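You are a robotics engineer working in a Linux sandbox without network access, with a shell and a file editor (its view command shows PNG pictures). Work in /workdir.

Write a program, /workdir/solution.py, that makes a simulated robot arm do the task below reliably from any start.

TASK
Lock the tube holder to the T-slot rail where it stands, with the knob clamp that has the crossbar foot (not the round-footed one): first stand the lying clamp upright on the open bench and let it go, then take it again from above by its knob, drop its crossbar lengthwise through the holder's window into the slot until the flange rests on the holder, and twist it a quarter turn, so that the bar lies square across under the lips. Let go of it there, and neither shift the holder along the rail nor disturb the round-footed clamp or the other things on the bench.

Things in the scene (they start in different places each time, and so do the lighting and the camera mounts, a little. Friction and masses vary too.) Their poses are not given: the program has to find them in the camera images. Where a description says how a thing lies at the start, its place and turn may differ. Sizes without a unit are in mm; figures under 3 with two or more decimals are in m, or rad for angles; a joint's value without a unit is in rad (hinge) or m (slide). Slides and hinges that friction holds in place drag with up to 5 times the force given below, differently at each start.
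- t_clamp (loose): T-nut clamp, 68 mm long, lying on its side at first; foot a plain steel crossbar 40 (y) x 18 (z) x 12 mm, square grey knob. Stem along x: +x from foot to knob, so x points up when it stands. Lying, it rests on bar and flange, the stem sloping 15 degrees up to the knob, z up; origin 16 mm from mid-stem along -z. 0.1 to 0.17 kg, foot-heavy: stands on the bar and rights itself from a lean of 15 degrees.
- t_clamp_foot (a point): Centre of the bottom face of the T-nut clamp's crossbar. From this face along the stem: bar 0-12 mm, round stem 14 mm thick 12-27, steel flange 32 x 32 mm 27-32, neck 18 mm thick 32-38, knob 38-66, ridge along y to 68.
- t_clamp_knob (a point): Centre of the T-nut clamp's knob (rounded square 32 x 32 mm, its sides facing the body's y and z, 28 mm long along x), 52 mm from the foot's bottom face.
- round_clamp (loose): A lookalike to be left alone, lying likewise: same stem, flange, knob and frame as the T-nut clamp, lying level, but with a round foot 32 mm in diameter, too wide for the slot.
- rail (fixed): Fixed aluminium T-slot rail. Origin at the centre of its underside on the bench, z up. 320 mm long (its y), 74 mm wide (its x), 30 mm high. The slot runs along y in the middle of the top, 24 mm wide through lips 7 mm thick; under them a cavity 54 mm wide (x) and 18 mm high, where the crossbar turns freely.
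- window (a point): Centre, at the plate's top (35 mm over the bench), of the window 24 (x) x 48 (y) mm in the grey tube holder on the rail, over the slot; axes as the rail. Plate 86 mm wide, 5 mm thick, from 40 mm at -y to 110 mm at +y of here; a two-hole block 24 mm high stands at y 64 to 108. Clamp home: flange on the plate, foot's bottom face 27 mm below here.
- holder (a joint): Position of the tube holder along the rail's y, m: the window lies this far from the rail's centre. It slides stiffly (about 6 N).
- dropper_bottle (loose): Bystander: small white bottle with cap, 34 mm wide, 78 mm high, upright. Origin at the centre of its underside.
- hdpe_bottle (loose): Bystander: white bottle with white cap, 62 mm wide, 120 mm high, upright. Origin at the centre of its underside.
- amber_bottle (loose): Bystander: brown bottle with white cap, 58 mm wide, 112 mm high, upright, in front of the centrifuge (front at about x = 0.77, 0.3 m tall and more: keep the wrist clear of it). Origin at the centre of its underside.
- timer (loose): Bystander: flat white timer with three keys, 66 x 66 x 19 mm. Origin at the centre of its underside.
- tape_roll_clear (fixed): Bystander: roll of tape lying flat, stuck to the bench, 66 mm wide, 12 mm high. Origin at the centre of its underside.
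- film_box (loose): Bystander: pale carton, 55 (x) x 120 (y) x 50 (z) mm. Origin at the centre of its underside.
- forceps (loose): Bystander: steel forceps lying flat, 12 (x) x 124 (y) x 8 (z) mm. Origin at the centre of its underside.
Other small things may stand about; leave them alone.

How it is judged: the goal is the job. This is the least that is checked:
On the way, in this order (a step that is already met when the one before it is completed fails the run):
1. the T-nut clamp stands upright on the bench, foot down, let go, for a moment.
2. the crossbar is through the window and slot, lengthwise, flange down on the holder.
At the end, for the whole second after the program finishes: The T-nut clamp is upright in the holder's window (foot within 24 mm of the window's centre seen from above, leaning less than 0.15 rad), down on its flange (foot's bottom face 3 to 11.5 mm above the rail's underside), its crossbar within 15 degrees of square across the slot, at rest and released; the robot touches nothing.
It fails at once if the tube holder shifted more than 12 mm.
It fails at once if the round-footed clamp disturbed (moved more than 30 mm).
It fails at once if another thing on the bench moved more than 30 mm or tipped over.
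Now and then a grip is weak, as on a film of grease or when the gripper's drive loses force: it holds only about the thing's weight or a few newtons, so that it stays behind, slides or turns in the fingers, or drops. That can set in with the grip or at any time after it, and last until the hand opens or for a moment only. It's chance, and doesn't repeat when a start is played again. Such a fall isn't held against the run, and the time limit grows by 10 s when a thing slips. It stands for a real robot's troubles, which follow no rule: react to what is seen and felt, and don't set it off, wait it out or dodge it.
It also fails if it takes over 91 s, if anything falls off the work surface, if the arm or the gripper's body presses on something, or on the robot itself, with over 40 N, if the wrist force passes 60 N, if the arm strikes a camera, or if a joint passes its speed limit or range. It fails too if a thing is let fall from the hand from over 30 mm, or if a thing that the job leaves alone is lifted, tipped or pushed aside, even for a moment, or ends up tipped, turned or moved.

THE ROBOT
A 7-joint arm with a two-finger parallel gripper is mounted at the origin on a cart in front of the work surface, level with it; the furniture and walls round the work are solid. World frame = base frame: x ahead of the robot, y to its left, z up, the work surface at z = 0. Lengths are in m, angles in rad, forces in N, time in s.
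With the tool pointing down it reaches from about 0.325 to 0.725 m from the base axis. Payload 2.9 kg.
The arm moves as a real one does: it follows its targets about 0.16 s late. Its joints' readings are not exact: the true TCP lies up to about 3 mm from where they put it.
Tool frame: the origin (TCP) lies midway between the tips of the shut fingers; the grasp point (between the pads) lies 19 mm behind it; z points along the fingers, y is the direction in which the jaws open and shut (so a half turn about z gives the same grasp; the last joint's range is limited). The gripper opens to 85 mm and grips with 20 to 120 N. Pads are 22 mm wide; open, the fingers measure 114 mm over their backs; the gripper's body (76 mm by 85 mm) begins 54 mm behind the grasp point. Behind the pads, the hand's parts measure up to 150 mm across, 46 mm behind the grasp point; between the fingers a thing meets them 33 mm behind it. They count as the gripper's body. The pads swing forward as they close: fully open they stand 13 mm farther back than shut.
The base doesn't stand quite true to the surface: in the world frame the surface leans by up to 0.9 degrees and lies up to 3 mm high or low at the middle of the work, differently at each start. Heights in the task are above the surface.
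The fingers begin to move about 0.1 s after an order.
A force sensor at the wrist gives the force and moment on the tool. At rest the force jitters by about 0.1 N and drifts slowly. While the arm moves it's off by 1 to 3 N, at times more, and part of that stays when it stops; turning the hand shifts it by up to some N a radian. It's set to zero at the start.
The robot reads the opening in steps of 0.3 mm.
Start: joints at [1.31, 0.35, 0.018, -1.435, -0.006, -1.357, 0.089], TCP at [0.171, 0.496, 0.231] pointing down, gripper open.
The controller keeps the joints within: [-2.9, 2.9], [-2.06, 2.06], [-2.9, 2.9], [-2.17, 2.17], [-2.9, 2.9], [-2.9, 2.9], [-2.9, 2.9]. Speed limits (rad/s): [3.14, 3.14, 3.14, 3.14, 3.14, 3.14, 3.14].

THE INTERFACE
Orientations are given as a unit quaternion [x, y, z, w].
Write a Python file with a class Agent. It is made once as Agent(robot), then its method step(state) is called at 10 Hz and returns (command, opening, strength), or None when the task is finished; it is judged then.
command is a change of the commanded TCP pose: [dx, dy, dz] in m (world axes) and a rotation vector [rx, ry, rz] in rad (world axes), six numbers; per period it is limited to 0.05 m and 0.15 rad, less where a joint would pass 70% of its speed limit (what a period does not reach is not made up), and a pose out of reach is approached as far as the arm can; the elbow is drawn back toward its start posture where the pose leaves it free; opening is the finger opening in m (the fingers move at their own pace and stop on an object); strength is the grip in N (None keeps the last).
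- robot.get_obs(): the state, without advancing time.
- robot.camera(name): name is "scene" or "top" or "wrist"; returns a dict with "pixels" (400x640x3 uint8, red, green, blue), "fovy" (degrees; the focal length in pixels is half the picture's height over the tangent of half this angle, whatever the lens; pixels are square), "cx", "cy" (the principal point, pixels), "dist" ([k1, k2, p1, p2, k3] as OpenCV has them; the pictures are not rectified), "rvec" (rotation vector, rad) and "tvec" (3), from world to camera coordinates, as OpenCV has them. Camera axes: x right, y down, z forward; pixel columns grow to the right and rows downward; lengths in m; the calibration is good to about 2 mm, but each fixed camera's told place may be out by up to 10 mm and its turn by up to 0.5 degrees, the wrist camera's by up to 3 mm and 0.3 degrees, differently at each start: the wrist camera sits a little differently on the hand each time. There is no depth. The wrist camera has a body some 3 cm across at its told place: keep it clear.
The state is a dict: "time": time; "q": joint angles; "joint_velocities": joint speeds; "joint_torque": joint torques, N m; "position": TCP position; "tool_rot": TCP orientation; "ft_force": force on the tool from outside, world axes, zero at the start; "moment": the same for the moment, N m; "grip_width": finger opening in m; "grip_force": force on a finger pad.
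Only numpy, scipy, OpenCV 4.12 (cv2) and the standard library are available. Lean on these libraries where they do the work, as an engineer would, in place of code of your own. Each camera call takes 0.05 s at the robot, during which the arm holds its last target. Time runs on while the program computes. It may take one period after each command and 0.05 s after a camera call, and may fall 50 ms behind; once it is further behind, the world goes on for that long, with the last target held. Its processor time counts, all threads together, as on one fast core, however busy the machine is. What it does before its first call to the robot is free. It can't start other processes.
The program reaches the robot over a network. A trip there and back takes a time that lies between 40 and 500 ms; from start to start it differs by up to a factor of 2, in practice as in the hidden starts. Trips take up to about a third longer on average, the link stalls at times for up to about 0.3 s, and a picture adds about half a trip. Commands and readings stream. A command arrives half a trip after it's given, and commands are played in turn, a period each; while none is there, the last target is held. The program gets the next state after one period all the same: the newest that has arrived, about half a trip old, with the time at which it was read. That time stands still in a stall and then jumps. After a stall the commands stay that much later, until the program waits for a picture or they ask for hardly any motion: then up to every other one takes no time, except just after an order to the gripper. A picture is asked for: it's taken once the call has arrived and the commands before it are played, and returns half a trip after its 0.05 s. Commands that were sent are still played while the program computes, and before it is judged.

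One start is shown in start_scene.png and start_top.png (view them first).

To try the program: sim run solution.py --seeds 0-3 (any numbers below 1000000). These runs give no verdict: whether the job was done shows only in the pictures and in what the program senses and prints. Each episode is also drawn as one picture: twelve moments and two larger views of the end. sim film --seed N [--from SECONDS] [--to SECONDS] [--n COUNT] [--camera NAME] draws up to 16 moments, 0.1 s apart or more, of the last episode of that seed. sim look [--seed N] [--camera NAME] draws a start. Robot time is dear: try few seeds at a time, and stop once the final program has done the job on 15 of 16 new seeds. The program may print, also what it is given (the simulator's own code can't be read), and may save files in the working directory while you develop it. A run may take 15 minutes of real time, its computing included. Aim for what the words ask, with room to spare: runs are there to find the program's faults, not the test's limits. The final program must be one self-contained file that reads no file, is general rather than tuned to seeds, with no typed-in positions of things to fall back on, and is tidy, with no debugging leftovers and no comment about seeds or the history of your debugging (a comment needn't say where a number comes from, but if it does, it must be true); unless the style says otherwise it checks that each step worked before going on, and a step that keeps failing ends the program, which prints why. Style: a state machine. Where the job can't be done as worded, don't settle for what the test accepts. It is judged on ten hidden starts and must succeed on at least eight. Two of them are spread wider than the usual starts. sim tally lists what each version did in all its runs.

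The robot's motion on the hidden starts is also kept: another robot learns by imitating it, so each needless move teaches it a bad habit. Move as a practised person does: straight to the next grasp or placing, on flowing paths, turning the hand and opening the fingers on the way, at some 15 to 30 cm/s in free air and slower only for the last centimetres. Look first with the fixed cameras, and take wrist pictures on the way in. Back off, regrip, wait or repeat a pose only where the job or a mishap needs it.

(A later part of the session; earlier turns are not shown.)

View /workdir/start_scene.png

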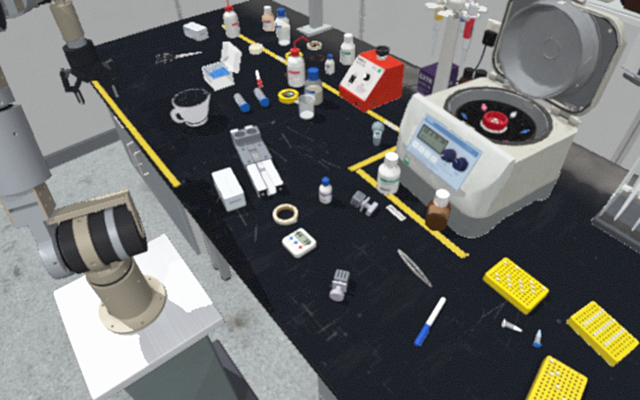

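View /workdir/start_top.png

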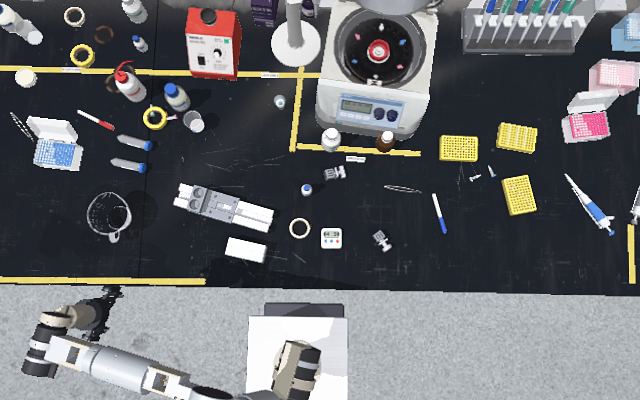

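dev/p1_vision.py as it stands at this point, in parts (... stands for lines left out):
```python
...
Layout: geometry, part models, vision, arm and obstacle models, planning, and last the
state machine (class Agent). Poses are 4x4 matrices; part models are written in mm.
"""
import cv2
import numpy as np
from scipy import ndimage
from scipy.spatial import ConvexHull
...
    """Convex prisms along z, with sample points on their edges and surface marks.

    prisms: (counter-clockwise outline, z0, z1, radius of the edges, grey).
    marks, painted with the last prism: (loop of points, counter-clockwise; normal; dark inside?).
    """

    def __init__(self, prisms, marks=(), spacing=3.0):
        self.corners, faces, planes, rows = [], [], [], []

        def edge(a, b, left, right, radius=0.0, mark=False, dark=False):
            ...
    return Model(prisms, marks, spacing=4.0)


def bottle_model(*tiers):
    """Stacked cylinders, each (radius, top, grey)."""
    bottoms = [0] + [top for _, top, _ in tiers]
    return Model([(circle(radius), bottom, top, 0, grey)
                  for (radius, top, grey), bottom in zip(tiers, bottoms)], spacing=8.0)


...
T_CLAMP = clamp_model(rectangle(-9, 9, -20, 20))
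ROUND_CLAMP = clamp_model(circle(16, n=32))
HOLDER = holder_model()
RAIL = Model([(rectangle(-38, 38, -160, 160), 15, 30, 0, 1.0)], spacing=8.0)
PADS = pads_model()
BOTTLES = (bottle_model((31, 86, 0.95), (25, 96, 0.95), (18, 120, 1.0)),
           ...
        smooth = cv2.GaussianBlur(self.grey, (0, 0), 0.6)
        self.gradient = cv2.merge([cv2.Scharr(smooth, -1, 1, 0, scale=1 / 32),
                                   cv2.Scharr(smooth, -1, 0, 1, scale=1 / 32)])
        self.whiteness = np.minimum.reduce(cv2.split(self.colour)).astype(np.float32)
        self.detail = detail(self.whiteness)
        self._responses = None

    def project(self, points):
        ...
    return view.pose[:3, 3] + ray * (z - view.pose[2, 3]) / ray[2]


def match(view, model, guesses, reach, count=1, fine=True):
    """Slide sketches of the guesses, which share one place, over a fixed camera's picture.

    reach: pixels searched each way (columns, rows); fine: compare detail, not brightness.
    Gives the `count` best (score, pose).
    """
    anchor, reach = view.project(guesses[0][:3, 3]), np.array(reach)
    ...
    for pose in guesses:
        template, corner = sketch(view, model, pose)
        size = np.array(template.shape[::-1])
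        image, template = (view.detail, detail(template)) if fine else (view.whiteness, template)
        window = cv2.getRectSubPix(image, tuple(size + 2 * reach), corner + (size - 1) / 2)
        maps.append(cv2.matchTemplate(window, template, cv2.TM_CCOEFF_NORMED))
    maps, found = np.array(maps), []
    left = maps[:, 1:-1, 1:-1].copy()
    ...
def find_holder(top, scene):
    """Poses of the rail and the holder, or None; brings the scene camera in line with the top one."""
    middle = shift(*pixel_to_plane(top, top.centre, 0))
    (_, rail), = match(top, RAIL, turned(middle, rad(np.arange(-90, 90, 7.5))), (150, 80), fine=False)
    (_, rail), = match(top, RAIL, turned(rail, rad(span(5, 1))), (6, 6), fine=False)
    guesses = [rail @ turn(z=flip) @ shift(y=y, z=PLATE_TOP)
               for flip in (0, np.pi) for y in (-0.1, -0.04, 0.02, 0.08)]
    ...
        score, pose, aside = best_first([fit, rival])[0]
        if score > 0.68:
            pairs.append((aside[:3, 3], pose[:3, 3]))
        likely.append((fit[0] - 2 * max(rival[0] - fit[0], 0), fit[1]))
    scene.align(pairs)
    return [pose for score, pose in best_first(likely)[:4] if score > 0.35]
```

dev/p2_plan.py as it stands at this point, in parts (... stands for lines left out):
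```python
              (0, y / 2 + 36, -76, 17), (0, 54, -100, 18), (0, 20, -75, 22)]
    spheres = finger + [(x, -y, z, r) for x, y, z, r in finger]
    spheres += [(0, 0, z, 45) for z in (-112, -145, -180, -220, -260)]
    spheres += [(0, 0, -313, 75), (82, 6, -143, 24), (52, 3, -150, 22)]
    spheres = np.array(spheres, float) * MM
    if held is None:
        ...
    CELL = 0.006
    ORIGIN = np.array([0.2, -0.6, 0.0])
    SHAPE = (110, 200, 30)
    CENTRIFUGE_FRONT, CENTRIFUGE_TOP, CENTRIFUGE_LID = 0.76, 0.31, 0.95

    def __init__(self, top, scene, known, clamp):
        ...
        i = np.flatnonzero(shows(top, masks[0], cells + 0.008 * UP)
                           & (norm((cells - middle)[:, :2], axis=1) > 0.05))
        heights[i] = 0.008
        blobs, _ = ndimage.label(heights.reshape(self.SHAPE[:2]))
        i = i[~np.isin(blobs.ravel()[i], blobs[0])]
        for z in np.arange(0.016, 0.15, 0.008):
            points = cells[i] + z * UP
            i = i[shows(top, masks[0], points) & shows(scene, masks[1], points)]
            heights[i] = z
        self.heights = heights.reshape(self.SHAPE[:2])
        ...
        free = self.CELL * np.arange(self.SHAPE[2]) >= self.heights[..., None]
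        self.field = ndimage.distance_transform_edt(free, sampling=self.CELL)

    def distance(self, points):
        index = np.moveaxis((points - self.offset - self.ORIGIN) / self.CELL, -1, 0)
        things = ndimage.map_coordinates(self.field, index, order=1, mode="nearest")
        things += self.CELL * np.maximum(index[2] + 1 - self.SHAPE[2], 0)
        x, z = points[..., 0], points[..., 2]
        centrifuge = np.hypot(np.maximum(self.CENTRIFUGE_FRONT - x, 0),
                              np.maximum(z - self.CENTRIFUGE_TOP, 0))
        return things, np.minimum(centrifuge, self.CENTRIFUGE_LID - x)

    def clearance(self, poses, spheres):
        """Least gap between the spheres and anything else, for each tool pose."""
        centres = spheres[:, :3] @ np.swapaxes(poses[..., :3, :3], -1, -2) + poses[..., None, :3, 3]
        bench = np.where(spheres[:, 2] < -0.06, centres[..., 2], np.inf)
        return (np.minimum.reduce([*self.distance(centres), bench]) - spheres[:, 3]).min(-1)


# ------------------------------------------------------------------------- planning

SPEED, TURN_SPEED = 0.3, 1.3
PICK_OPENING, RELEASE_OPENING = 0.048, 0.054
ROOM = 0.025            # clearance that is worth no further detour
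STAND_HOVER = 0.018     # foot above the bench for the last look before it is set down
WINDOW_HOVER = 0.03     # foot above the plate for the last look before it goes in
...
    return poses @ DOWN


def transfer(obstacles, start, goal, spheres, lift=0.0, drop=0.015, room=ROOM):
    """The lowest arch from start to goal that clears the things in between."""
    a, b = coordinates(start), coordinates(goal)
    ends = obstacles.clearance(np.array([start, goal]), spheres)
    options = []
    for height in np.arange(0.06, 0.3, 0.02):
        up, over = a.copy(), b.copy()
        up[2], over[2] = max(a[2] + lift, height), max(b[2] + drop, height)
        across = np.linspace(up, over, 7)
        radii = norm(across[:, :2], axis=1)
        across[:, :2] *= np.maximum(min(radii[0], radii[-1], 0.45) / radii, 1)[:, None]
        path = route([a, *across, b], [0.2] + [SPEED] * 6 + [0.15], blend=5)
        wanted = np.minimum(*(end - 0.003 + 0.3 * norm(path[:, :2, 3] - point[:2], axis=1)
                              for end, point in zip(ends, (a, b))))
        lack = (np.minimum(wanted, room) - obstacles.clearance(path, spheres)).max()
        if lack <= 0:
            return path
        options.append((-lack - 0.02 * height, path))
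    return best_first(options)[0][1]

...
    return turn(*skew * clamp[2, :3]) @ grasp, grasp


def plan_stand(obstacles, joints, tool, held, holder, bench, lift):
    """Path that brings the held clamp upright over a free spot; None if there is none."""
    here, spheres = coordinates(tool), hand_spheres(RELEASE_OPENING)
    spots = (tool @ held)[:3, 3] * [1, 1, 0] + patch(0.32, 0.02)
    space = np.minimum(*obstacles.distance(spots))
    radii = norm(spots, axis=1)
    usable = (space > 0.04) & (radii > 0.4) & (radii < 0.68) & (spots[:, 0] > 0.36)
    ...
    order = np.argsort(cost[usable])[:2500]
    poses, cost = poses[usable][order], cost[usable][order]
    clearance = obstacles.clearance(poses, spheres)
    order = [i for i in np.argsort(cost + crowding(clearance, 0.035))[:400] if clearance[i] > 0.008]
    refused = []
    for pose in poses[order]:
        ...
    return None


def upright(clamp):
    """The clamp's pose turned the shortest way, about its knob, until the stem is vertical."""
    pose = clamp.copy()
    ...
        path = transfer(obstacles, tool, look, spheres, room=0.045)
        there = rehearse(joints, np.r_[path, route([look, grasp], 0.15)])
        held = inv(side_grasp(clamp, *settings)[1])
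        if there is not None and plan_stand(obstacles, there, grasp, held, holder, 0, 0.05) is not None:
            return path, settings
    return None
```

```bash
cd /workdir; python3 - <<'E'
s=open('dev/p1_vision.py').read()
def rep(a,b):
    global s
    assert a in s,a
    s=s.replace(a,b)
rep('''marks=(), spacing=3.0):
''','''marks=(), spacing=3.0, channel="detail"):
        self.channel = channel
''')
rep('''dark inside?).
''','''dark inside?).
    channel: the View's image in which a fixed camera finds the thing; greys refer to it.
''')
rep("def bottle_model(*tiers):",'def bottle_model(*tiers, channel="detail"):')
rep("zip(tiers, bottoms)], spacing=8.0)","zip(tiers, bottoms)], channel=channel)")
rep("0, 1.0)], spacing=8.0)",'0, 1.0)], channel="whiteness")')
a=s.index("BOTTLES =");b=s.index("\nKNOB =")
s=s[:a]+'''BOTTLES = (bottle_model((17, 52, 1.0), (12, 61, 1.0), (9.5, 78, 0.3)),
           bottle_model((29, 74, 1.0), (22, 86, 1.0), (15.5, 112, 0.15), channel="redness"),
           bottle_model((31, 79, 0.95), (24, 92, 0.95), (16.5, 120, 1.0)))
'''+s[b:]
rep('''        self.whiteness = np.minimum.reduce(cv2.split(self.colour)).astype(np.float32)
        self.detail = detail(self.whiteness)
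''','''        red, green, blue = cv2.split(self.colour.astype(np.float32))
        whiteness = np.minimum(np.minimum(red, green), blue)
        self.channels = {"whiteness": whiteness, "detail": detail(whiteness),
                         "redness": np.clip(red - green - 0.25 * np.abs(green - blue), -5, 20)}
''')
rep("reach, count=1, fine=True):","reach, count=1):")
rep("(columns, rows); fine: compare detail, not brightness.\n    Gives","(columns, rows). Gives")
rep('''        image, template = (view.detail, detail(template)) if fine else (view.whiteness, template)
        window = cv2.getRectSubPix(image, tuple(size + 2 * reach), corner + (size - 1) / 2)
''','''        if model.channel == "detail":
            template = detail(template)
        window = cv2.getRectSubPix(view.channels[model.channel], tuple(size + 2 * reach),
                                   corner + (size - 1) / 2)
''')
rep(", fine=False)",")")
rep("likely.append((fit[0] - 2 * max(rival[0] - fit[0], 0), fit[1]))","""doubt = max(rival[0] - fit[0], 0) + max(norm(pose[:2, 3]) - 0.725, 0)
        likely.append((fit[0] - 2 * doubt, fit[1]))""")
open('dev/p1_vision.py','w').write(s)

s=open('dev/p2_plan.py').read()
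rep("CENTRIFUGE_FRONT, CENTRIFUGE_TOP, CENTRIFUGE_LID = 0.76, 0.31, 0.95","BACK_ROW = 0.765        # what stands beyond this x, like the centrifuge, is too tall to pass over")
rep('''        blobs, _ = ndimage.label(heights.reshape(self.SHAPE[:2]))
''','''        blobs, _ = ndimage.label(heights.reshape(self.SHAPE[:2]))
        tall = ndimage.binary_opening(blobs, np.ones((3, 3))).ravel() & (cells[:, 0] > self.BACK_ROW)
        tall = (tall | (cells[:, 0] == cells[-1, 0])).reshape(self.SHAPE[:2])
        self.to_back_row = ndimage.distance_transform_edt(~tall, sampling=self.CELL)
''')
a=s.index("        x, z = points[..., 0]");b=s.index("    def clearance")
s=s[:a]+'''        return np.minimum(things, ndimage.map_coordinates(self.to_back_row, index[:2], order=1, mode="nearest"))

'''+s[b:]
rep("np.minimum.reduce([*self.distance(centres), bench])","np.minimum(self.distance(centres), bench)")
rep("np.minimum(*obstacles.distance(spots))","obstacles.distance(spots)")
rep("(0, 0, -313, 75)","(0, 0, -313, 70)")
a=s.index("    options = []\n    for height");b=s.index("        path = route([a, *across")
s=s[:a]+'''    # The way across is straight, bent round the arm's base as far as is needed.
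    across = np.linspace(a, b, 9)
    radii, bearings = np.linspace([norm(a[:2]), heading(a)], [norm(b[:2]), heading(b)], 9).T
    direct = norm(across[:, :2], axis=1)
    bend = np.clip((np.minimum(radii, 0.42) - direct) / (radii - direct + 1e-4), 0, 1).max()
    across[:, :2] += bend * (np.c_[radii * np.cos(bearings), radii * np.sin(bearings)] - across[:, :2])
    options = []
    for height in np.arange(0.06, 0.25, 0.02):
        across[:, 2] = np.linspace(max(a[2] + lift, height), max(b[2] + drop, height), 9)
'''+s[b:]
rep("[SPEED] * 6","[SPEED] * 8")
rep("-lack - 0.02 * height","-lack - 0.04 * height")
a=s.index("    order = [i for i in np.argsort(cost + crowding");b=s.index("def upright")
s=s[:a]+'''    cost += crowding(clearance, 0.035)
    cost[clearance < 0.008] = np.inf
    options = []
    for _ in range(24):
        if len(options) == choices or not np.isfinite(cost).any():
            break
        pose, estimate = poses[cost.argmin()], cost.min()
        alike = (norm(poses[:, :3, 3] - pose[:3, 3], axis=1) < 0.07) & (poses[:, :3, 1] @ pose[:3, 1] > 0.95)
        cost[alike] = np.inf
        swing = swing_upright(pose, pose @ held)
        tightest = obstacles.clearance(np.r_[swing, [shift(z=-OVER_KNOB) @ swing[-1]]], spheres).min()
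        if tightest < 0.008:
            continue
        laden = hand_spheres(KNOB, held)
        path = transfer(obstacles, tool, shift(z=STAND_HOVER) @ pose, laden, lift, 0.01)
        if rehearse(joints, np.r_[path, swing]) is not None:
            detour = len(path) * PERIOD - travel_time(coordinates(pose) - here)
            risk = crowding(tightest) + crowding(obstacles.clearance(path, laden).min())
            options.append((-estimate - detour - risk, path))
    return best_first(options)[0][1] if options else None


'''+s[b:]
rep("holder, bench, lift):","holder, bench, lift=0.035, choices=5):")
rep("held, holder, 0, 0.05) is","held, holder, 0, choices=1) is")
s+='''

def plan_from_above(obstacles, joints, tool, clamp):
    """Path to just above a standing clamp's knob, jaws square to it; None if there is none."""
    here, spheres, options = coordinates(tool), hand_spheres(RELEASE_OPENING), []
    for quarter in range(4):
        grasp = upright(clamp) @ turn(z=quarter * np.pi / 2) @ FROM_ABOVE
        clearance = obstacles.clearance(grasp, spheres)
        if clearance > 0:
            options.append((-travel_time(coordinates(grasp) - here) - crowding(clearance), grasp))
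    for _, grasp in best_first(options):
        path = transfer(obstacles, tool, shift(z=OVER_KNOB) @ grasp, spheres, drop=0)
        if rehearse(joints, path) is not None:
            return path
    return None


def plan_carry(obstacles, joints, tool, held, holder):
    """Path that brings the held clamp over the window, crossbar lengthwise; None if there is none."""
    goals = [holder @ shift(z=WINDOW_HOVER + FOOT) @ turn(z=flip) @ inv(held) for flip in (0, np.pi)]
    lift = np.clip(goals[0][2, 3] - tool[2, 3], 0, 0.06 if gap(tool, holder) < 0.2 else 0.03)
    for goal in sorted(goals, key=lambda goal: abs(coordinates(goal)[3] - 0.8 * coordinates(tool)[3])):
        path = transfer(obstacles, tool, goal, hand_spheres(KNOB, held), lift, drop=0)
        if rehearse(joints, path) is not None:
            return path
    return None


def plan_twist(obstacles, joints, tool, clamp, holder):
    """Path that turns the clamp about its stem until the bar is square across the slot."""
    short = wrap(heading(holder[:3, 0]) - heading(clamp[:3, 1]), np.pi)
    axis = shift(*clamp[:3, 3] - holder[:3, 3]) @ holder
    options = []
    for angle in (short, short - np.copysign(np.pi, short)):
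        path = route([axis @ turn(z=part) @ inv(axis) @ tool for part in np.linspace(0, angle, 7)])
        if abs(angle) < rad(120) and rehearse(joints, path) is not None:
            clearance = obstacles.clearance(path, hand_spheres(RELEASE_OPENING))
            options.append((-abs(angle) - crowding(clearance).mean() - 0.2 * abs(joints[6] - angle), path))
    return best_first(options)[0][1] if options else None
'''
open('dev/p2_plan.py','w').write(s)
E
cat > dev/p3_agent.py <<'E'


# -------------------------------------------------------------------- state machine

GRIP = 60.0
TOUCH_FORCE, BUMP_FORCE = 2.5, 20.0
CREEP = 0.007           # speed where a touch is expected
SEEN = 0.5              # share of a model's edges that must be found
MAX_VISITS = 5          # of any one state


class Failure(Exception):
    """The job can't go on."""


class Mishap(Exception):
    """A step went wrong; the clamp has to be looked for again."""


class Agent:
    """Each state is a generator that yields one command a period and returns the next state.

    survey > approach > pick > turn_upright > set_down > regrasp > carry > insert > twist > verify.
    A mishap leads to recover, which finds the clamp and goes on from how it lies.
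    """

    def __init__(self, robot):
        self.robot = robot
        self.state = None
        self.target = kinematics(START_JOINTS)[0]       # commanded tool pose
        self.opening = 0.085
        self.mount = self.correction = None             # wrist camera on the hand; told to true
        self.rail = self.holder = self.obstacles = None
        self.candidates = []                            # unconfirmed poses of the clamp
        self.confirmed = False
        self.clamp = None                               # its pose when last seen
        self.held = None                                # its pose in the tool frame, while held
        self.grasp_settings = None
        self.bench = 0.0
        self.has_stood = False
        self.machine = self.run()

    def step(self, state):
        self.state = state
        return next(self.machine, None)

    def run(self):
        state, visits, reason = self.survey, Counter(), "no progress"
        while state is not None:
            name = state.__name__
            visits[name] += 1
            try:
                if visits[name] > MAX_VISITS:
                    raise Failure(f"tried {MAX_VISITS} times, last trouble: {reason}")
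                state = yield from state()
            except Mishap as mishap:
                print(f"{self.state['time']:.1f} s, {name}: {mishap}")
                state, reason = self.recover, str(mishap)
            except Failure as failure:
                print(f"Giving up in {name}: {failure}")
                return

    # States

    def survey(self):
        """Find everything with the fixed cameras, and the wrist camera's true mount."""
        top, scene, wrist = (View(self.robot.camera(name)) for name in ("top", "scene", "wrist"))
        self.calibrate(wrist)
        found = find_holder(top, scene)
        self.candidates = find_clamps(top, scene, found[1]) if found else []
        if not self.candidates:
            print("The fixed cameras don't show", "the clamp" if found else "the holder")
            yield from self.wait(1)
            return self.survey
        self.rail, self.holder = found
        known = [(RAIL, self.rail), (HOLDER, self.holder)] + find_bottles(top, scene)
        self.candidates = iter((pose, Obstacles(top, scene, known, pose)) for pose in self.candidates)
        return self.approach

    def approach(self):
        """Go to where the lying clamp can be taken, and check it with the wrist camera."""
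        if not self.confirmed:
            self.clamp, self.obstacles = next(self.candidates, (None, None))
            if self.clamp is None:
                raise Failure("found no T-nut clamp that the hand can get at")
        plan = plan_pick(self.obstacles, self.state["q"], self.target, self.clamp, self.holder)
        if plan is None:
            raise Failure("no room to take the clamp without touching something else")
        path, self.grasp_settings = plan
        self.opening = PICK_OPENING
        yield from self.follow(path)
        view = yield from self.look()
        reach = 0.01 if self.confirmed else 0.033
        slack = [0.03, 0.03, 0.003, 0.008, 0.008, 1]
        score, clamp = locate(view, T_CLAMP, turned(self.clamp, rad(span(16, 8))), patch(reach, 0.0015),
                              slack, on_dark=not self.over_rail(self.clamp))
        if not self.confirmed:
            rival, _ = locate(view, ROUND_CLAMP, turned(clamp @ inv(LYING) @ LYING_LEVEL, rad(span(8, 8))),
                              patch(0.012, 0.0015), slack)
            if score < max(SEEN, rival):
                print("That is not the T-nut clamp")
                return self.approach
            self.confirmed = True
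            self.obstacles.offset = (clamp - self.clamp)[:3, 3] * [1, 1, 0]
            self.rail, self.holder = shift(*self.obstacles.offset) @ [self.rail, self.holder]
            self.bench = clamp[2, 3] - LYING[2, 3]
        elif score < 0.8 * SEEN:
            raise Mishap("the clamp is not where it was")
        self.clamp = clamp
        return self.pick

    def pick(self):
        before, after = side_grasp(self.clamp, *self.grasp_settings)
        grasp = self.clamp @ before
        yield from self.follow(route([self.target, grasp @ shift(z=-0.04), grasp @ shift(z=-0.01), grasp],
                                     [0.12, 0.15, 0.06], blend=3))
        yield from self.close(inv(after))
        return self.turn_upright

    def turn_upright(self):
        """Bring the clamp upright over a free spot, and see how it sits in the fingers."""
        lift = np.clip(0.06 - self.clamp[2, 3], 0.03 * self.over_rail(self.clamp), 0.035)
        path = plan_stand(self.obstacles, self.state["q"], self.target, self.held, self.holder,
                          self.bench, lift)
        if path is None:
            raise Failure("no free spot to stand the clamp on")
        yield from self.follow(path)
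        self.measure_held((yield from self.look()))
        if lean(self.clamp) > rad(12):
            print("The clamp has turned in the fingers")
            return self.turn_upright
        return self.set_down

    def set_down(self):
        standing = upright(self.clamp)
        standing[2, 3] = self.bench + FOOT
        goal = standing @ inv(self.held)
        path = np.r_[route([self.target, shift(z=0.004) @ goal], 0.06, blend=2), creep(goal, 0.004, -0.01)]
        if (yield from self.feel(path)):
            self.bench = (self.target @ self.held)[2, 3] - FOOT
        else:
            print("Felt no bench under the clamp; it may have slid in the fingers")
        yield from self.release()
        yield from self.follow(swing_upright(self.target, self.clamp))
        return self.regrasp

    def regrasp(self):
        """From just above the knob: check that the clamp stands, then take it."""
        view = yield from self.look()
        on_bench = not self.over_rail(self.clamp)
        tip = 0.008 if on_bench else 0.05
        score, clamp = locate(view, T_CLAMP if on_bench else CLAMP_HEAD, turned(self.clamp, rad(span(8, 8))),
                              patch(0.014, 0.001), [0.02, 0.02, 0.002, tip, tip, 1], on_bench)
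        if score < (SEEN if on_bench else 0.8 * SEEN):
            raise Mishap("the clamp does not stand here")
        self.clamp = clamp
        self.has_stood |= on_bench
        grasps = [upright(clamp) @ turn(z=quarter * np.pi / 2) @ FROM_ABOVE for quarter in range(4)]
        grasp = max(grasps, key=lambda pose: pose[:3, 0] @ self.target[:3, 0])
        yield from self.follow(route([self.target, shift(z=0.03) @ grasp, grasp], 0.1, blend=3))
        yield from self.close(inv(grasp) @ clamp)
        if not self.has_stood:
            yield from self.follow(route([self.target, shift(z=0.04) @ self.target], 0.1))
            return self.turn_upright
        return self.twist if self.seated(clamp) else self.carry

    def carry(self):
        path = plan_carry(self.obstacles, self.state["q"], self.target, self.held, self.holder)
        if path is None:
            raise Failure("the window is out of reach")
        yield from self.follow(path)
        return self.insert

    def insert(self):
        """Measure clamp and window in one picture, then lower the clamp until its flange rests."""
        view = yield from self.look(settle=2)
        self.measure_held(view)
        view.ignore(T_CLAMP.solids(view.pose @ inv(self.mount) @ self.held))
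        self.measure_holder(view)
        flips = [self.holder @ shift(z=FOOT) @ turn(z=flip) @ inv(self.held) for flip in (0, np.pi)]
        entry = max(flips, key=lambda pose: pose[:3, 1] @ self.target[:3, 1])
        if lean(self.clamp) > rad(10):
            print("The clamp has turned in the fingers")
            yield from self.follow(route([self.target, shift(z=WINDOW_HOVER) @ entry]))
            return self.insert
        seat = shift(*-SEAT_DEPTH * self.holder[:3, 2]) @ entry
        touched = yield from self.feel(np.r_[
            route([self.target, shift(z=0.014) @ entry, shift(z=0.003) @ entry], [0.1, 0.04], blend=3),
            creep(entry, 0.003, -0.005),
            route([shift(z=-0.005) @ entry, shift(z=0.003) @ seat], 0.04, blend=2),
            creep(seat, 0.003, -0.006)])
        if touched and self.target[2, 3] > seat[2, 3] + 0.006:
            print("The crossbar caught on the window's edge")
            yield from self.follow(route([self.target, shift(z=WINDOW_HOVER) @ entry], 0.08))
            return self.insert
        if not touched:
            print("Felt no holder under the flange; the clamp may have slid in the fingers")
            return self.verify
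        return self.twist

    def twist(self):
        path = plan_twist(self.obstacles, self.state["q"], self.target, self.target @ self.held, self.holder)
        if path is None:
            raise Failure("the wrist can't make the quarter turn")
        yield from self.follow(path)
        yield from self.wait(1)
        return self.verify

    def verify(self):
        """Let go, rise clear of the knob and check that the clamp is home and square."""
        yield from self.release()
        yield from self.follow(swing_upright(self.target, self.clamp))
        view = yield from self.look()
        home = upright(self.clamp)
        home[2, 3] = self.holder[2, 3] + FOOT - SEAT_DEPTH
        score, self.clamp = locate(view, CLAMP_HEAD, turned(home, rad(np.arange(-90, 90, 10))),
                                   patch(0.008, 0.001), [0.02, 0.02, 0.01, 0.02, 0.02, 1], on_dark=False)
        if score < 0.8 * SEEN or not self.seated(self.clamp):
            raise Mishap("the clamp is not down in the window")
        askew = abs(wrap(heading(self.clamp[:3, 1]) - heading(self.holder[:3, 0]), np.pi))
        if askew > rad(7):
            print(f"The crossbar is {np.degrees(askew):.0f} degrees from square")
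            return self.regrasp
        print(f"Locked: the crossbar is {np.degrees(askew):.1f} degrees from square")
        return None

    def recover(self):
        """Look down from above where the clamp was last, and go on from how it lies."""
        if self.held is not None and self.state["grip_width"] > 0.01:
            yield from self.put_down()
        self.held, self.opening = None, 0.085
        yaw = heading(self.clamp[:3, 3]) + np.clip(self.state["q"][6] * -1, -1.5, 1.5)
        for aside in ((0, 0), (0, 0.15), (0, -0.15)):
            place = self.clamp[:2, 3] + aside
            place *= np.clip(norm(place), 0.42, 0.63) / norm(place)
            above = shift(*place, 0.18) @ turn(z=yaw) @ DOWN
            lift = np.clip(0.18 - self.target[2, 3], 0, 0.06)
            yield from self.follow(transfer(self.obstacles, self.target, above,
                                            hand_spheres(self.opening), lift, drop=0), guarded=False)
            clamp = self.find_fallen((yield from self.look()))
            if clamp is not None:
                break
        else:
            raise Failure("can't find the clamp")
        self.clamp, self.confirmed = clamp, True
        if lean(clamp) > rad(35):
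            return self.approach
        path = plan_from_above(self.obstacles, self.state["q"], self.target, clamp)
        if path is None:
            raise Failure("no room to take the clamp from above")
        self.opening = RELEASE_OPENING
        yield from self.follow(path)
        return self.regrasp

    # Moving and feeling

    def command(self, pose):
        change, self.target = difference(pose, self.target), pose
        return change, self.opening, GRIP

    def wait(self, periods):
        for _ in range(periods):
            yield self.command(self.target)

    def tool(self):
        """The tool's pose as last read."""
        return shift(*self.state["position"]) @ turn(*Rotation.from_quat(self.state["tool_rot"]).as_rotvec())

    def check_grip(self):
        if self.held is not None:
            if self.state["grip_width"] < KNOB - 0.008:
                yield from self.wait(2)
                raise Mishap("the clamp slipped out of the fingers")
            self.clamp = self.tool() @ self.held

    def follow(self, path, guarded=True):
        """Move through free air; back off at an unexpected push."""
        limit = BUMP_FORCE + norm(self.state["ft_force"])
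        for pose in path:
            yield self.command(pose)
            yield from self.check_grip()
            if guarded and norm(self.state["ft_force"]) > limit:
                yield from self.follow(route([self.target, self.tool()], blend=1), guarded=False)
                raise Mishap("bumped into something")

    def feel(self, path):
        """Move down a path until the load touches, and rest it there; tells whether it did."""
        rest = [self.state["ft_force"][2]] * 5
        for pose in [*path, *[path[-1]] * 4]:
            yield self.command(pose)
            yield from self.check_grip()
            rest = rest[-7:] + [self.state["ft_force"][2]]
            if rest[-1] > np.median(rest) + TOUCH_FORCE:
                yield self.command(shift(z=self.state["position"][2] - pose[2, 3]) @ pose)
                return True
        return False

    def close(self, held):
        """Shut the fingers and check that they stopped on the knob."""
        self.opening, widths = 0.0, [1.0]
        for _ in range(20):
            yield from self.wait(1)
            widths.append(self.state["grip_width"])
            if widths[-1] < KNOB + 0.003 and (self.state["grip_force"] > 15 or widths[-1] == widths[-2]):
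                break
        if abs(widths[-1] - KNOB) > 0.004:
            yield from self.release()
            raise Mishap(f"the fingers stopped at {widths[-1] / MM:.0f} mm, not on the knob")
        self.held = held

    def release(self):
        if self.held is not None:
            self.clamp, self.held = self.target @ self.held, None
        self.opening = RELEASE_OPENING
        for _ in range(20):
            yield from self.wait(1)
            if self.state["grip_width"] > KNOB + 0.002:
                return
        raise Failure("the fingers don't open")

    def put_down(self):
        """Lower a clamp that hangs in the fingers in an unknown way, and let it go."""
        below = self.state["position"] * [1, 1, 0] + patch(0.04, 0.005)
        floor = self.obstacles.height(below).max()
        base = shift(z=floor - self.target[2, 3]) @ self.target
        start = min(self.target[2, 3] - floor, 0.065)
        self.held = None
        yield from self.feel(np.r_[route([self.target, shift(z=start) @ base], 0.1), creep(base, start, 0.02)])
        yield from self.release()

    # Seeing

    def calibrate(self, view):
        """Find the wrist camera's true place on the hand from the open finger pads."""
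        view.pose = told = inv(self.tool()) @ view.pose
        score, pads = locate(view, PADS, [shift(z=z) for z in span(0.003, 0.0015)], patch(0.005, 0.0005),
                             [0.003] * 3 + [1e-4] * 3, on_dark=False, reaches=(3, 2, 2))
        self.mount = inv(pads) @ told if score > SEEN and norm(pads[:3, 3]) < 0.005 else told
        self.correction = inv(told) @ self.mount

    def look(self, settle=1):
        yield from self.wait(settle)
        view = View(self.robot.camera("wrist"))
        view.pose = view.pose @ self.correction
        self.state = self.robot.get_obs()
        yield from self.check_grip()
        return view

    def measure_held(self, view):
        """Update the clamp's pose in the fingers, where it can slide and swing between the pads."""
        tool = view.pose @ inv(self.mount)
        knob, fits = shift(*self.held[:3, 3]), []
        for swing, slide in ((8, 0.005), (104, 0.021)):
            guesses = [tool @ knob @ turn(y=angle) @ inv(knob) @ self.held for angle in rad(span(swing, 8))]
            offsets = grid(span(slide, 0.001), [0], span(slide, 0.001)) @ tool[:3, :3].T
            fits.append(locate(view, T_CLAMP, guesses, offsets, [0.01, 0.001, 0.01, 0.01, 0.5, 0.01],
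                               on_dark=False, keep=4, frame=tool))
            if fits[-1][0] > SEEN:
                break
        score, clamp = best_first(fits)[0]
        if score < 0.6 * SEEN:
            raise Mishap("can't see the clamp in the fingers")
        self.held = inv(tool) @ clamp
        self.clamp = self.target @ self.held

    def measure_holder(self, view):
        score, holder = locate(view, HOLDER, turned(self.holder, rad(span(2, 2))), patch(0.02, 0.001),
                               [0.02, 0.02, 0.006, 0.006, 0.006, 0.1], on_dark=False,
                               reaches=(8, 6, 4, 3, 2, 2))
        if score < 0.5 * SEEN:
            raise Failure("can't see the holder under the hand")
        self.rail, self.holder = holder @ inv(self.holder) @ self.rail, holder

    def find_fallen(self, view):
        """Search a picture outward from the clamp's last place, in all the ways it can lie."""
        places = self.clamp[:3, 3] * [1, 1, 0] + patch(0.25, 0.05)
        places = places[np.argsort(norm(places - self.clamp[:3, 3], axis=1))]
        pixels = view.project(places + 0.03 * UP)
        busy = cv2.blur((norm(view.gradient, axis=2) > 6).astype(np.float32), (90, 90))
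        around, slack = rad(np.arange(0, 360, 10)), [0.03, 0.03, 0.006, 0.05, 0.05, 1]
        best = (0.8 * SEEN, None)
        for place, pixel in zip(places, pixels.astype(int)):
            if not view.inside(pixel) or busy[pixel[1], pixel[0]] < 0.03:
                continue
            at = shift(*place + self.bench * UP)
            floors = [at, shift(z=PLATE_TOP - 0.003) @ at] if self.over_rail(at, 0.025) else [at]
            guesses = [pose for floor in floors for rest in (LYING, ON_BAR_END, STANDING)
                       for pose in turned(floor @ rest, around[:18] if rest is STANDING else around)]
            score, clamp = locate(view, T_CLAMP, guesses, patch(0.028, 0.002), slack, len(floors) == 1, keep=5)
            if len(floors) > 1:
                guesses = turned(shift(z=0.008) @ at @ STANDING, around[:18])
                share, head = locate(view, CLAMP_HEAD, guesses, patch(0.028, 0.002), slack, False)
                if 0.9 * share > score and abs((inv(self.rail) @ head)[0, 3]) < 0.015:
                    score, clamp = 0.9 * share, head
            if score > best[0] and score >= refine(view, ROUND_CLAMP, clamp, slack, len(floors) == 1)[0]:
                best = score, clamp
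            if best[0] > 1.25 * SEEN:
                break
        return best[1]

    def over_rail(self, pose, margin=0.0):
        x, y = np.abs((inv(self.rail) @ pose)[:2, 3]) - margin
        return bool(x < 0.045 and y < 0.165)

    def seated(self, clamp):
        """Is the clamp upright in the window with its flange on the plate?"""
        foot = apply(inv(self.holder) @ clamp, [0, 0, -FOOT])
        return norm(foot[:2]) < 0.018 and foot[2] < 0.004 - SEAT_DEPTH and lean(clamp) < 0.1
E
python3 - <<'E'
s=open('/workdir/dev/p2_plan.py').read()
s=s.replace('''def transfer(''','''def creep(pose, start, end):
    """Slow vertical path between two heights relative to a pose."""
    heights = np.linspace(start, end, max(round((start - end) / (CREEP * PERIOD)), 1) + 1)
    return np.array([shift(z=z) @ pose for z in heights[1:]])


def transfer(''').replace("SPEED, TURN_SPEED = 0.3, 1.3\n","SPEED, TURN_SPEED = 0.3, 1.3\nCREEP = 0.007           # speed where a touch is expected\n")
s=s.replace('''    def distance(self''','''    def height(self, points):
        index = ((points - self.offset - self.ORIGIN) / self.CELL).T
        return ndimage.map_coordinates(self.heights, index[:2], order=0, mode="nearest")

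    def distance(self''')
s=s.replace('''def upright(''','''def lean(clamp):
    return np.arccos(np.clip(clamp[2, 2], -1, 1))


def upright(''')
open('/workdir/dev/p2_plan.py','w').write(s)
s=open('/workdir/dev/p3_agent.py').read().replace("CREEP = 0.007           # speed where a touch is expected\n","")
open('/workdir/dev/p3_agent.py','w').write(s)
s=open('/workdir/dev/p1_vision.py').read().replace("import cv2\n","from collections import Counter\n\nimport cv2\n",1)
open('/workdir/dev/p1_vision.py','w').write(s)
E
cat dev/p1_vision.py dev/p2_plan.py > dev/lib.py; python3 dev/t6.py
```

View /workdir/m.png

```text
0 [0.56 0.12 0.11] 3 [ 0.52 -0.08] set [50.  0.  0.] clr [31. 59. 70.] 39.0 n 29 19 zmax 0.07 yaw [116.  86.] [0.82, 0.84, 0.71]
1 [0.47 0.13 0.08] 3 [ 0.5 -0.2] set [45.  0.  0.] clr [23. 50. 52.] 30.0 n 36 19 zmax 0.07 yaw [120.  90.] [0.8, 0.86, 0.58]
2 [0.48 0.13 0.08] 3 [ 0.51 -0.25] set [ 50. 180.   0.] clr [37. 51. 46.] 14.0 n 36 19 zmax 0.07 yaw [-16. -46.] [0.78, 0.88, 0.57]
3 [0.49 0.13 0.08] 3 [ 0.57 -0.19] set [ 50. 180.   0.] clr [29. 49. 50.] 32.0 n 33 18 zmax 0.07 yaw [80. 65.] [0.79, 0.83, 0.62]
4 [0.5  0.13 0.07] 3 [ 0.56 -0.11] set [ 50. 180.   0.] clr [52. 74. 48.] 48.0 n 32 19 zmax 0.07 yaw [70. 40.] [0.81, 0.81, 0.69]
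5 [0.47 0.14 0.08] 3 [ 0.56 -0.3 ] set [ 50. 180.   0.] clr [46. 70. 48.] 13.0 n 40 19 zmax 0.07 yaw [-20. -35.] [0.76, 0.85, 0.67]
6 [0.49 0.12 0.07] 3 [ 0.51 -0.19] set [ 50. 180.   0.] clr [49. 68. 50.] 37.0 n 35 19 zmax 0.07 yaw [94. 49.] [0.78, 0.81, 0.66]
7 [0.46 0.19 0.18] 3 [ 0.47 -0.19] set [50.  0.  0.] clr [27. 43. 59.] 28.0 n 35 20 zmax 0.07 yaw [ 0. 30.] [0.81, 0.81, 0.63]
8 [0.47 0.14 0.09] 3 [ 0.55 -0.19] set [ 50. 180.   0.] clr [47. 50. 52.] 25.0 n 34 27 zmax 0.1 yaw [130.  85.] [0.77, 0.87, 0.6]
9 [0.48 0.13 0.11] 3 [ 0.67 -0.09] set [70.  0.  0.] clr [30. 52. 36.] 21.0 n 32 19 zmax 0.07 yaw [40. 70.] [0.8, 0.85, 0.64]
10 [0.48 0.13 0.09] 3 [ 0.5  -0.21] set [55.  0.  0.] clr [32. 77. 54.] 31.0 n 35 19 zmax 0.07 yaw [76. 46.] [0.7, 0.85, 0.53]
11 [0.53 0.11 0.09] 3 [ 0.5 -0.3] set [ 60. 180.   0.] clr [27. 52. 32.] 28.0 n 39 22 zmax 0.07 yaw [-10. -85.] [0.79, 0.83, 0.59]
12 [0.52 0.13 0.09] 3 [ 0.53 -0.23] set [55.  0.  0.] clr [27. 57. 45.] 27.0 n 37 19 zmax 0.07 yaw [20. 50.] [0.74, 0.85, 0.69]
13 [0.49 0.12 0.09] 3 [ 0.39 -0.2 ] set [70.  0.  0.] clr [57. 75. 44.] 44.0 n 35 19 zmax 0.07 yaw [120.  90.] [0.82, 0.87, 0.56]
14 [0.52 0.12 0.07] 3 [ 0.53 -0.28] set [ 50. 180.   0.] clr [ 58. 107.  37.] 35.0 n 36 19 zmax 0.07 yaw [14. 14.] [0.74, 0.88, 0.63]
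15 [0.46 0.14 0.11] 3 [ 0.68 -0.16] set [ 65. 180.   0.] clr [17. 19. 18.] 20.0 n 38 32 zmax 0.1 yaw [120.  15.] [0.8, 0.84, 0.66]
16 [0.51 0.12 0.09] 3 [ 0.6  -0.23] set [ 60. 180.   0.] clr [30. 44. 24.] 24.0 n 36 21 zmax 0.07 yaw [140.  80.] [0.82, 0.85, 0.61]
17 [0.49 0.15 0.09] 3 [ 0.45 -0.22] set [50.  0.  0.] clr [26. 51. 57.] 31.0 n 38 18 zmax 0.07 yaw [36. 51.] [0.79, 0.86, 0.43]
18 [0.52 0.11 0.09] 3 [ 0.59 -0.13] set [50.  0.  0.] clr [35. 56. 58.] 32.0 n 31 21 zmax 0.07 yaw [110.  50.] [0.72, 0.81, 0.58]
19 [0.5  0.2  0.18] 3 [ 0.54 -0.27] set [50.  0.  0.] clr [28. 24. 52.] 30.0 n 39 21 zmax 0.07 yaw [-26. -86.] [0.72, 0.8, 0.68]
20 [0.48 0.12 0.07] 3 [ 0.41 -0.39] set [ 50. 180.   0.] clr [45. 60. 41.] 41.0 n 43 19 zmax 0.07 yaw [100.  70.] [0.78, 0.82, 0.54]
21 [0.51 0.13 0.09] 3 [ 0.64 -0.22] set [ 50. 180.   0.] clr [35. 58. 36.] 14.0 n 36 19 zmax 0.07 yaw [30. 15.] [0.77, 0.82, 0.55]
22 [0.54 0.11 0.08] 3 [ 0.49 -0.2 ] set [50.  0.  0.] clr [26. 35. 67.] 27.0 n 37 19 zmax 0.07 yaw [110.  80.] [0.78, 0.85, 0.62]
23 [0.46 0.25 0.22] 3 [ 0.37 -0.29] set [50.  0.  0.] clr [ 58. 106.  45.] 45.0 n 43 21 zmax 0.07 yaw [-40. -85.] [0.77, 0.86, 0.69]
24 [0.46 0.14 0.08] 3 [ 0.56 -0.26] set [ 50. 180.   0.] clr [24. 39. 28.] 27.0 n 38 21 zmax 0.07 yaw [60. 60.] [0.82, 0.8, 0.63]
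25 [0.49 0.13 0.07] 3 [ 0.59 -0.22] set [50.  0.  0.] clr [31. 58. 60.] 34.0 n 38 22 zmax 0.07 yaw [150.  75.] [0.82, 0.8, 0.69]
26 [0.48 0.17 0.18] 3 [ 0.51 -0.22] set [65.  0.  0.] clr [30. 72. 40.] 32.0 n 35 22 zmax 0.07 yaw [10. 85.] [0.7, 0.84, 0.68]
27 [0.49 0.13 0.09] 3 [ 0.39 -0.35] set [ 55. 180.   0.] clr [ 60. 117.  53.] 53.0 n 41 18 zmax 0.07 yaw [-20. -20.] [0.78, 0.84, 0.56]
28 [0.48 0.12 0.09] 3 [ 0.48 -0.11] set [ 60. 180.   0.] clr [35. 58. 25.] 25.0 n 31 19 zmax 0.07 yaw [-10. -40.] [0.71, 0.83, 0.59]
29 [0.5  0.12 0.09] 3 [ 0.47 -0.18] set [ 50. 180.   0.] clr [43. 63. 41.] 34.0 n 36 22 zmax 0.07 yaw [100.  25.] [0.79, 0.85, 0.59]
30 [0.53 0.12 0.12] 3 [ 0.6  -0.21] set [ 60. 180.   0.] clr [28. 28. 34.] 30.0 n 36 21 zmax 0.07 yaw [140.  80.] [0.69, 0.87, 0.59]
31 [0.5  0.13 0.07] 3 [ 0.41 -0.31] set [50.  0.  0.] clr [31. 56. 58.] 31.0 n 37 19 zmax 0.07 yaw [100.  70.] [0.8, 0.86, 0.58]
32 [0.46 0.14 0.18] 3 [ 0.6  -0.02] set [50.  0.  0.] clr [16. 54. 38.] 19.0 n 28 18 zmax 0.07 yaw [56. 56.] [0.7, 0.89, 0.61]
33 [0.49 0.13 0.12] 3 [ 0.67 -0.18] set [ 65. 180.  30.] clr [ 6. 38. 27.] 9.0 n 35 26 zmax 0.1 yaw [74. 89.] [0.78, 0.79, 0.64]
34 [0.5  0.13 0.09] 3 [ 0.49 -0.16] set [ 60. 180.   0.] clr [25. 36. 39.] 22.0 n 36 21 zmax 0.07 yaw [134.  74.] [0.84, 0.82, 0.68]
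35 [0.5  0.13 0.07] 3 [ 0.4  -0.31] set [ 50. 180.   0.] clr [ 58. 106.  41.] 41.0 n 37 18 zmax 0.07 yaw [90. 75.] [0.75, 0.88, 0.58]
36 [0.48 0.13 0.07] 3 [ 0.43 -0.25] set [65.  0.  0.] clr [29. 54. 56.] 30.0 n 37 19 zmax 0.07 yaw [96. 66.] [0.84, 0.88, 0.61]
37 [0.47 0.12 0.13] 3 [ 0.66 -0.08] set [50.  0.  0.] clr [45. 65. 60.] 27.0 n 33 22 zmax 0.07 yaw [154.  79.] [0.79, 0.9, 0.67]
38 [0.46 0.14 0.06] 3 [ 0.38 -0.37] set [ 50. 180.   0.] clr [56. 79. 38.] 38.0 n 42 19 zmax 0.07 yaw [56. 26.] [0.81, 0.83, 0.59]
39 [0.45 0.14 0.07] 3 [ 0.51 -0.29] set [50.  0.  0.] clr [25. 69. 72.] 15.0 n 38 20 zmax 0.07 yaw [130.  85.] [0.79, 0.86, 0.66]
40 [0.46 0.18 0.13] 3 [ 0.39 -0.41] set [50.  0.  0.] clr [30. 48. 60.] 34.0 n 42 21 zmax 0.07 yaw [-10.  35.] [0.84, 0.84, 0.62]
41 [0.43 0.14 0.07] 3 [ 0.43 -0.27] set [50.  0.  0.] clr [28. 73. 61.] 30.0 n 36 19 zmax 0.07 yaw [90. 60.] [0.76, 0.83, 0.63]
42 [0.43 0.15 0.11] 3 [ 0.56 -0.22] set [50.  0.  0.] clr [26. 54. 52.] 27.0 n 36 19 zmax 0.07 yaw [80. 50.] [0.8, 0.88, 0.54]
43 [0.44 0.14 0.08] 3 [ 0.42 -0.22] set [ 50. 180.   0.] clr [29. 53. 51.] 34.0 n 37 18 zmax 0.07 yaw [44. 44.] [0.78, 0.86, 0.59]
44 [0.45 0.14 0.12] 3 [ 0.66 -0.2 ] set [55.  0.  0.] clr [24. 49. 44.] 21.0 n 35 20 zmax 0.07 yaw [94. 49.] [0.8, 0.88, 0.65]
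45 [0.47 0.12 0.07] 3 [ 0.59 -0.08] set [ 45. 180.  10.] clr [20. 32. 52.] 25.0 n 35 20 zmax 0.07 yaw [120.  75.] [0.74, 0.81, 0.49]
46 [0.46 0.13 0.09] 3 [ 0.59 -0.22] set [75.  0.  0.] clr [25. 41. 35.] 15.0 n 35 19 zmax 0.07 yaw [20. 50.] [0.73, 0.86, 0.62]
47 [0.46 0.16 0.13] 3 [ 0.54 -0.25] set [55.  0.  0.] clr [26. 34. 62.] 19.0 n 39 19 zmax 0.07 yaw [86. 56.] [0.84, 0.88, 0.62]
```

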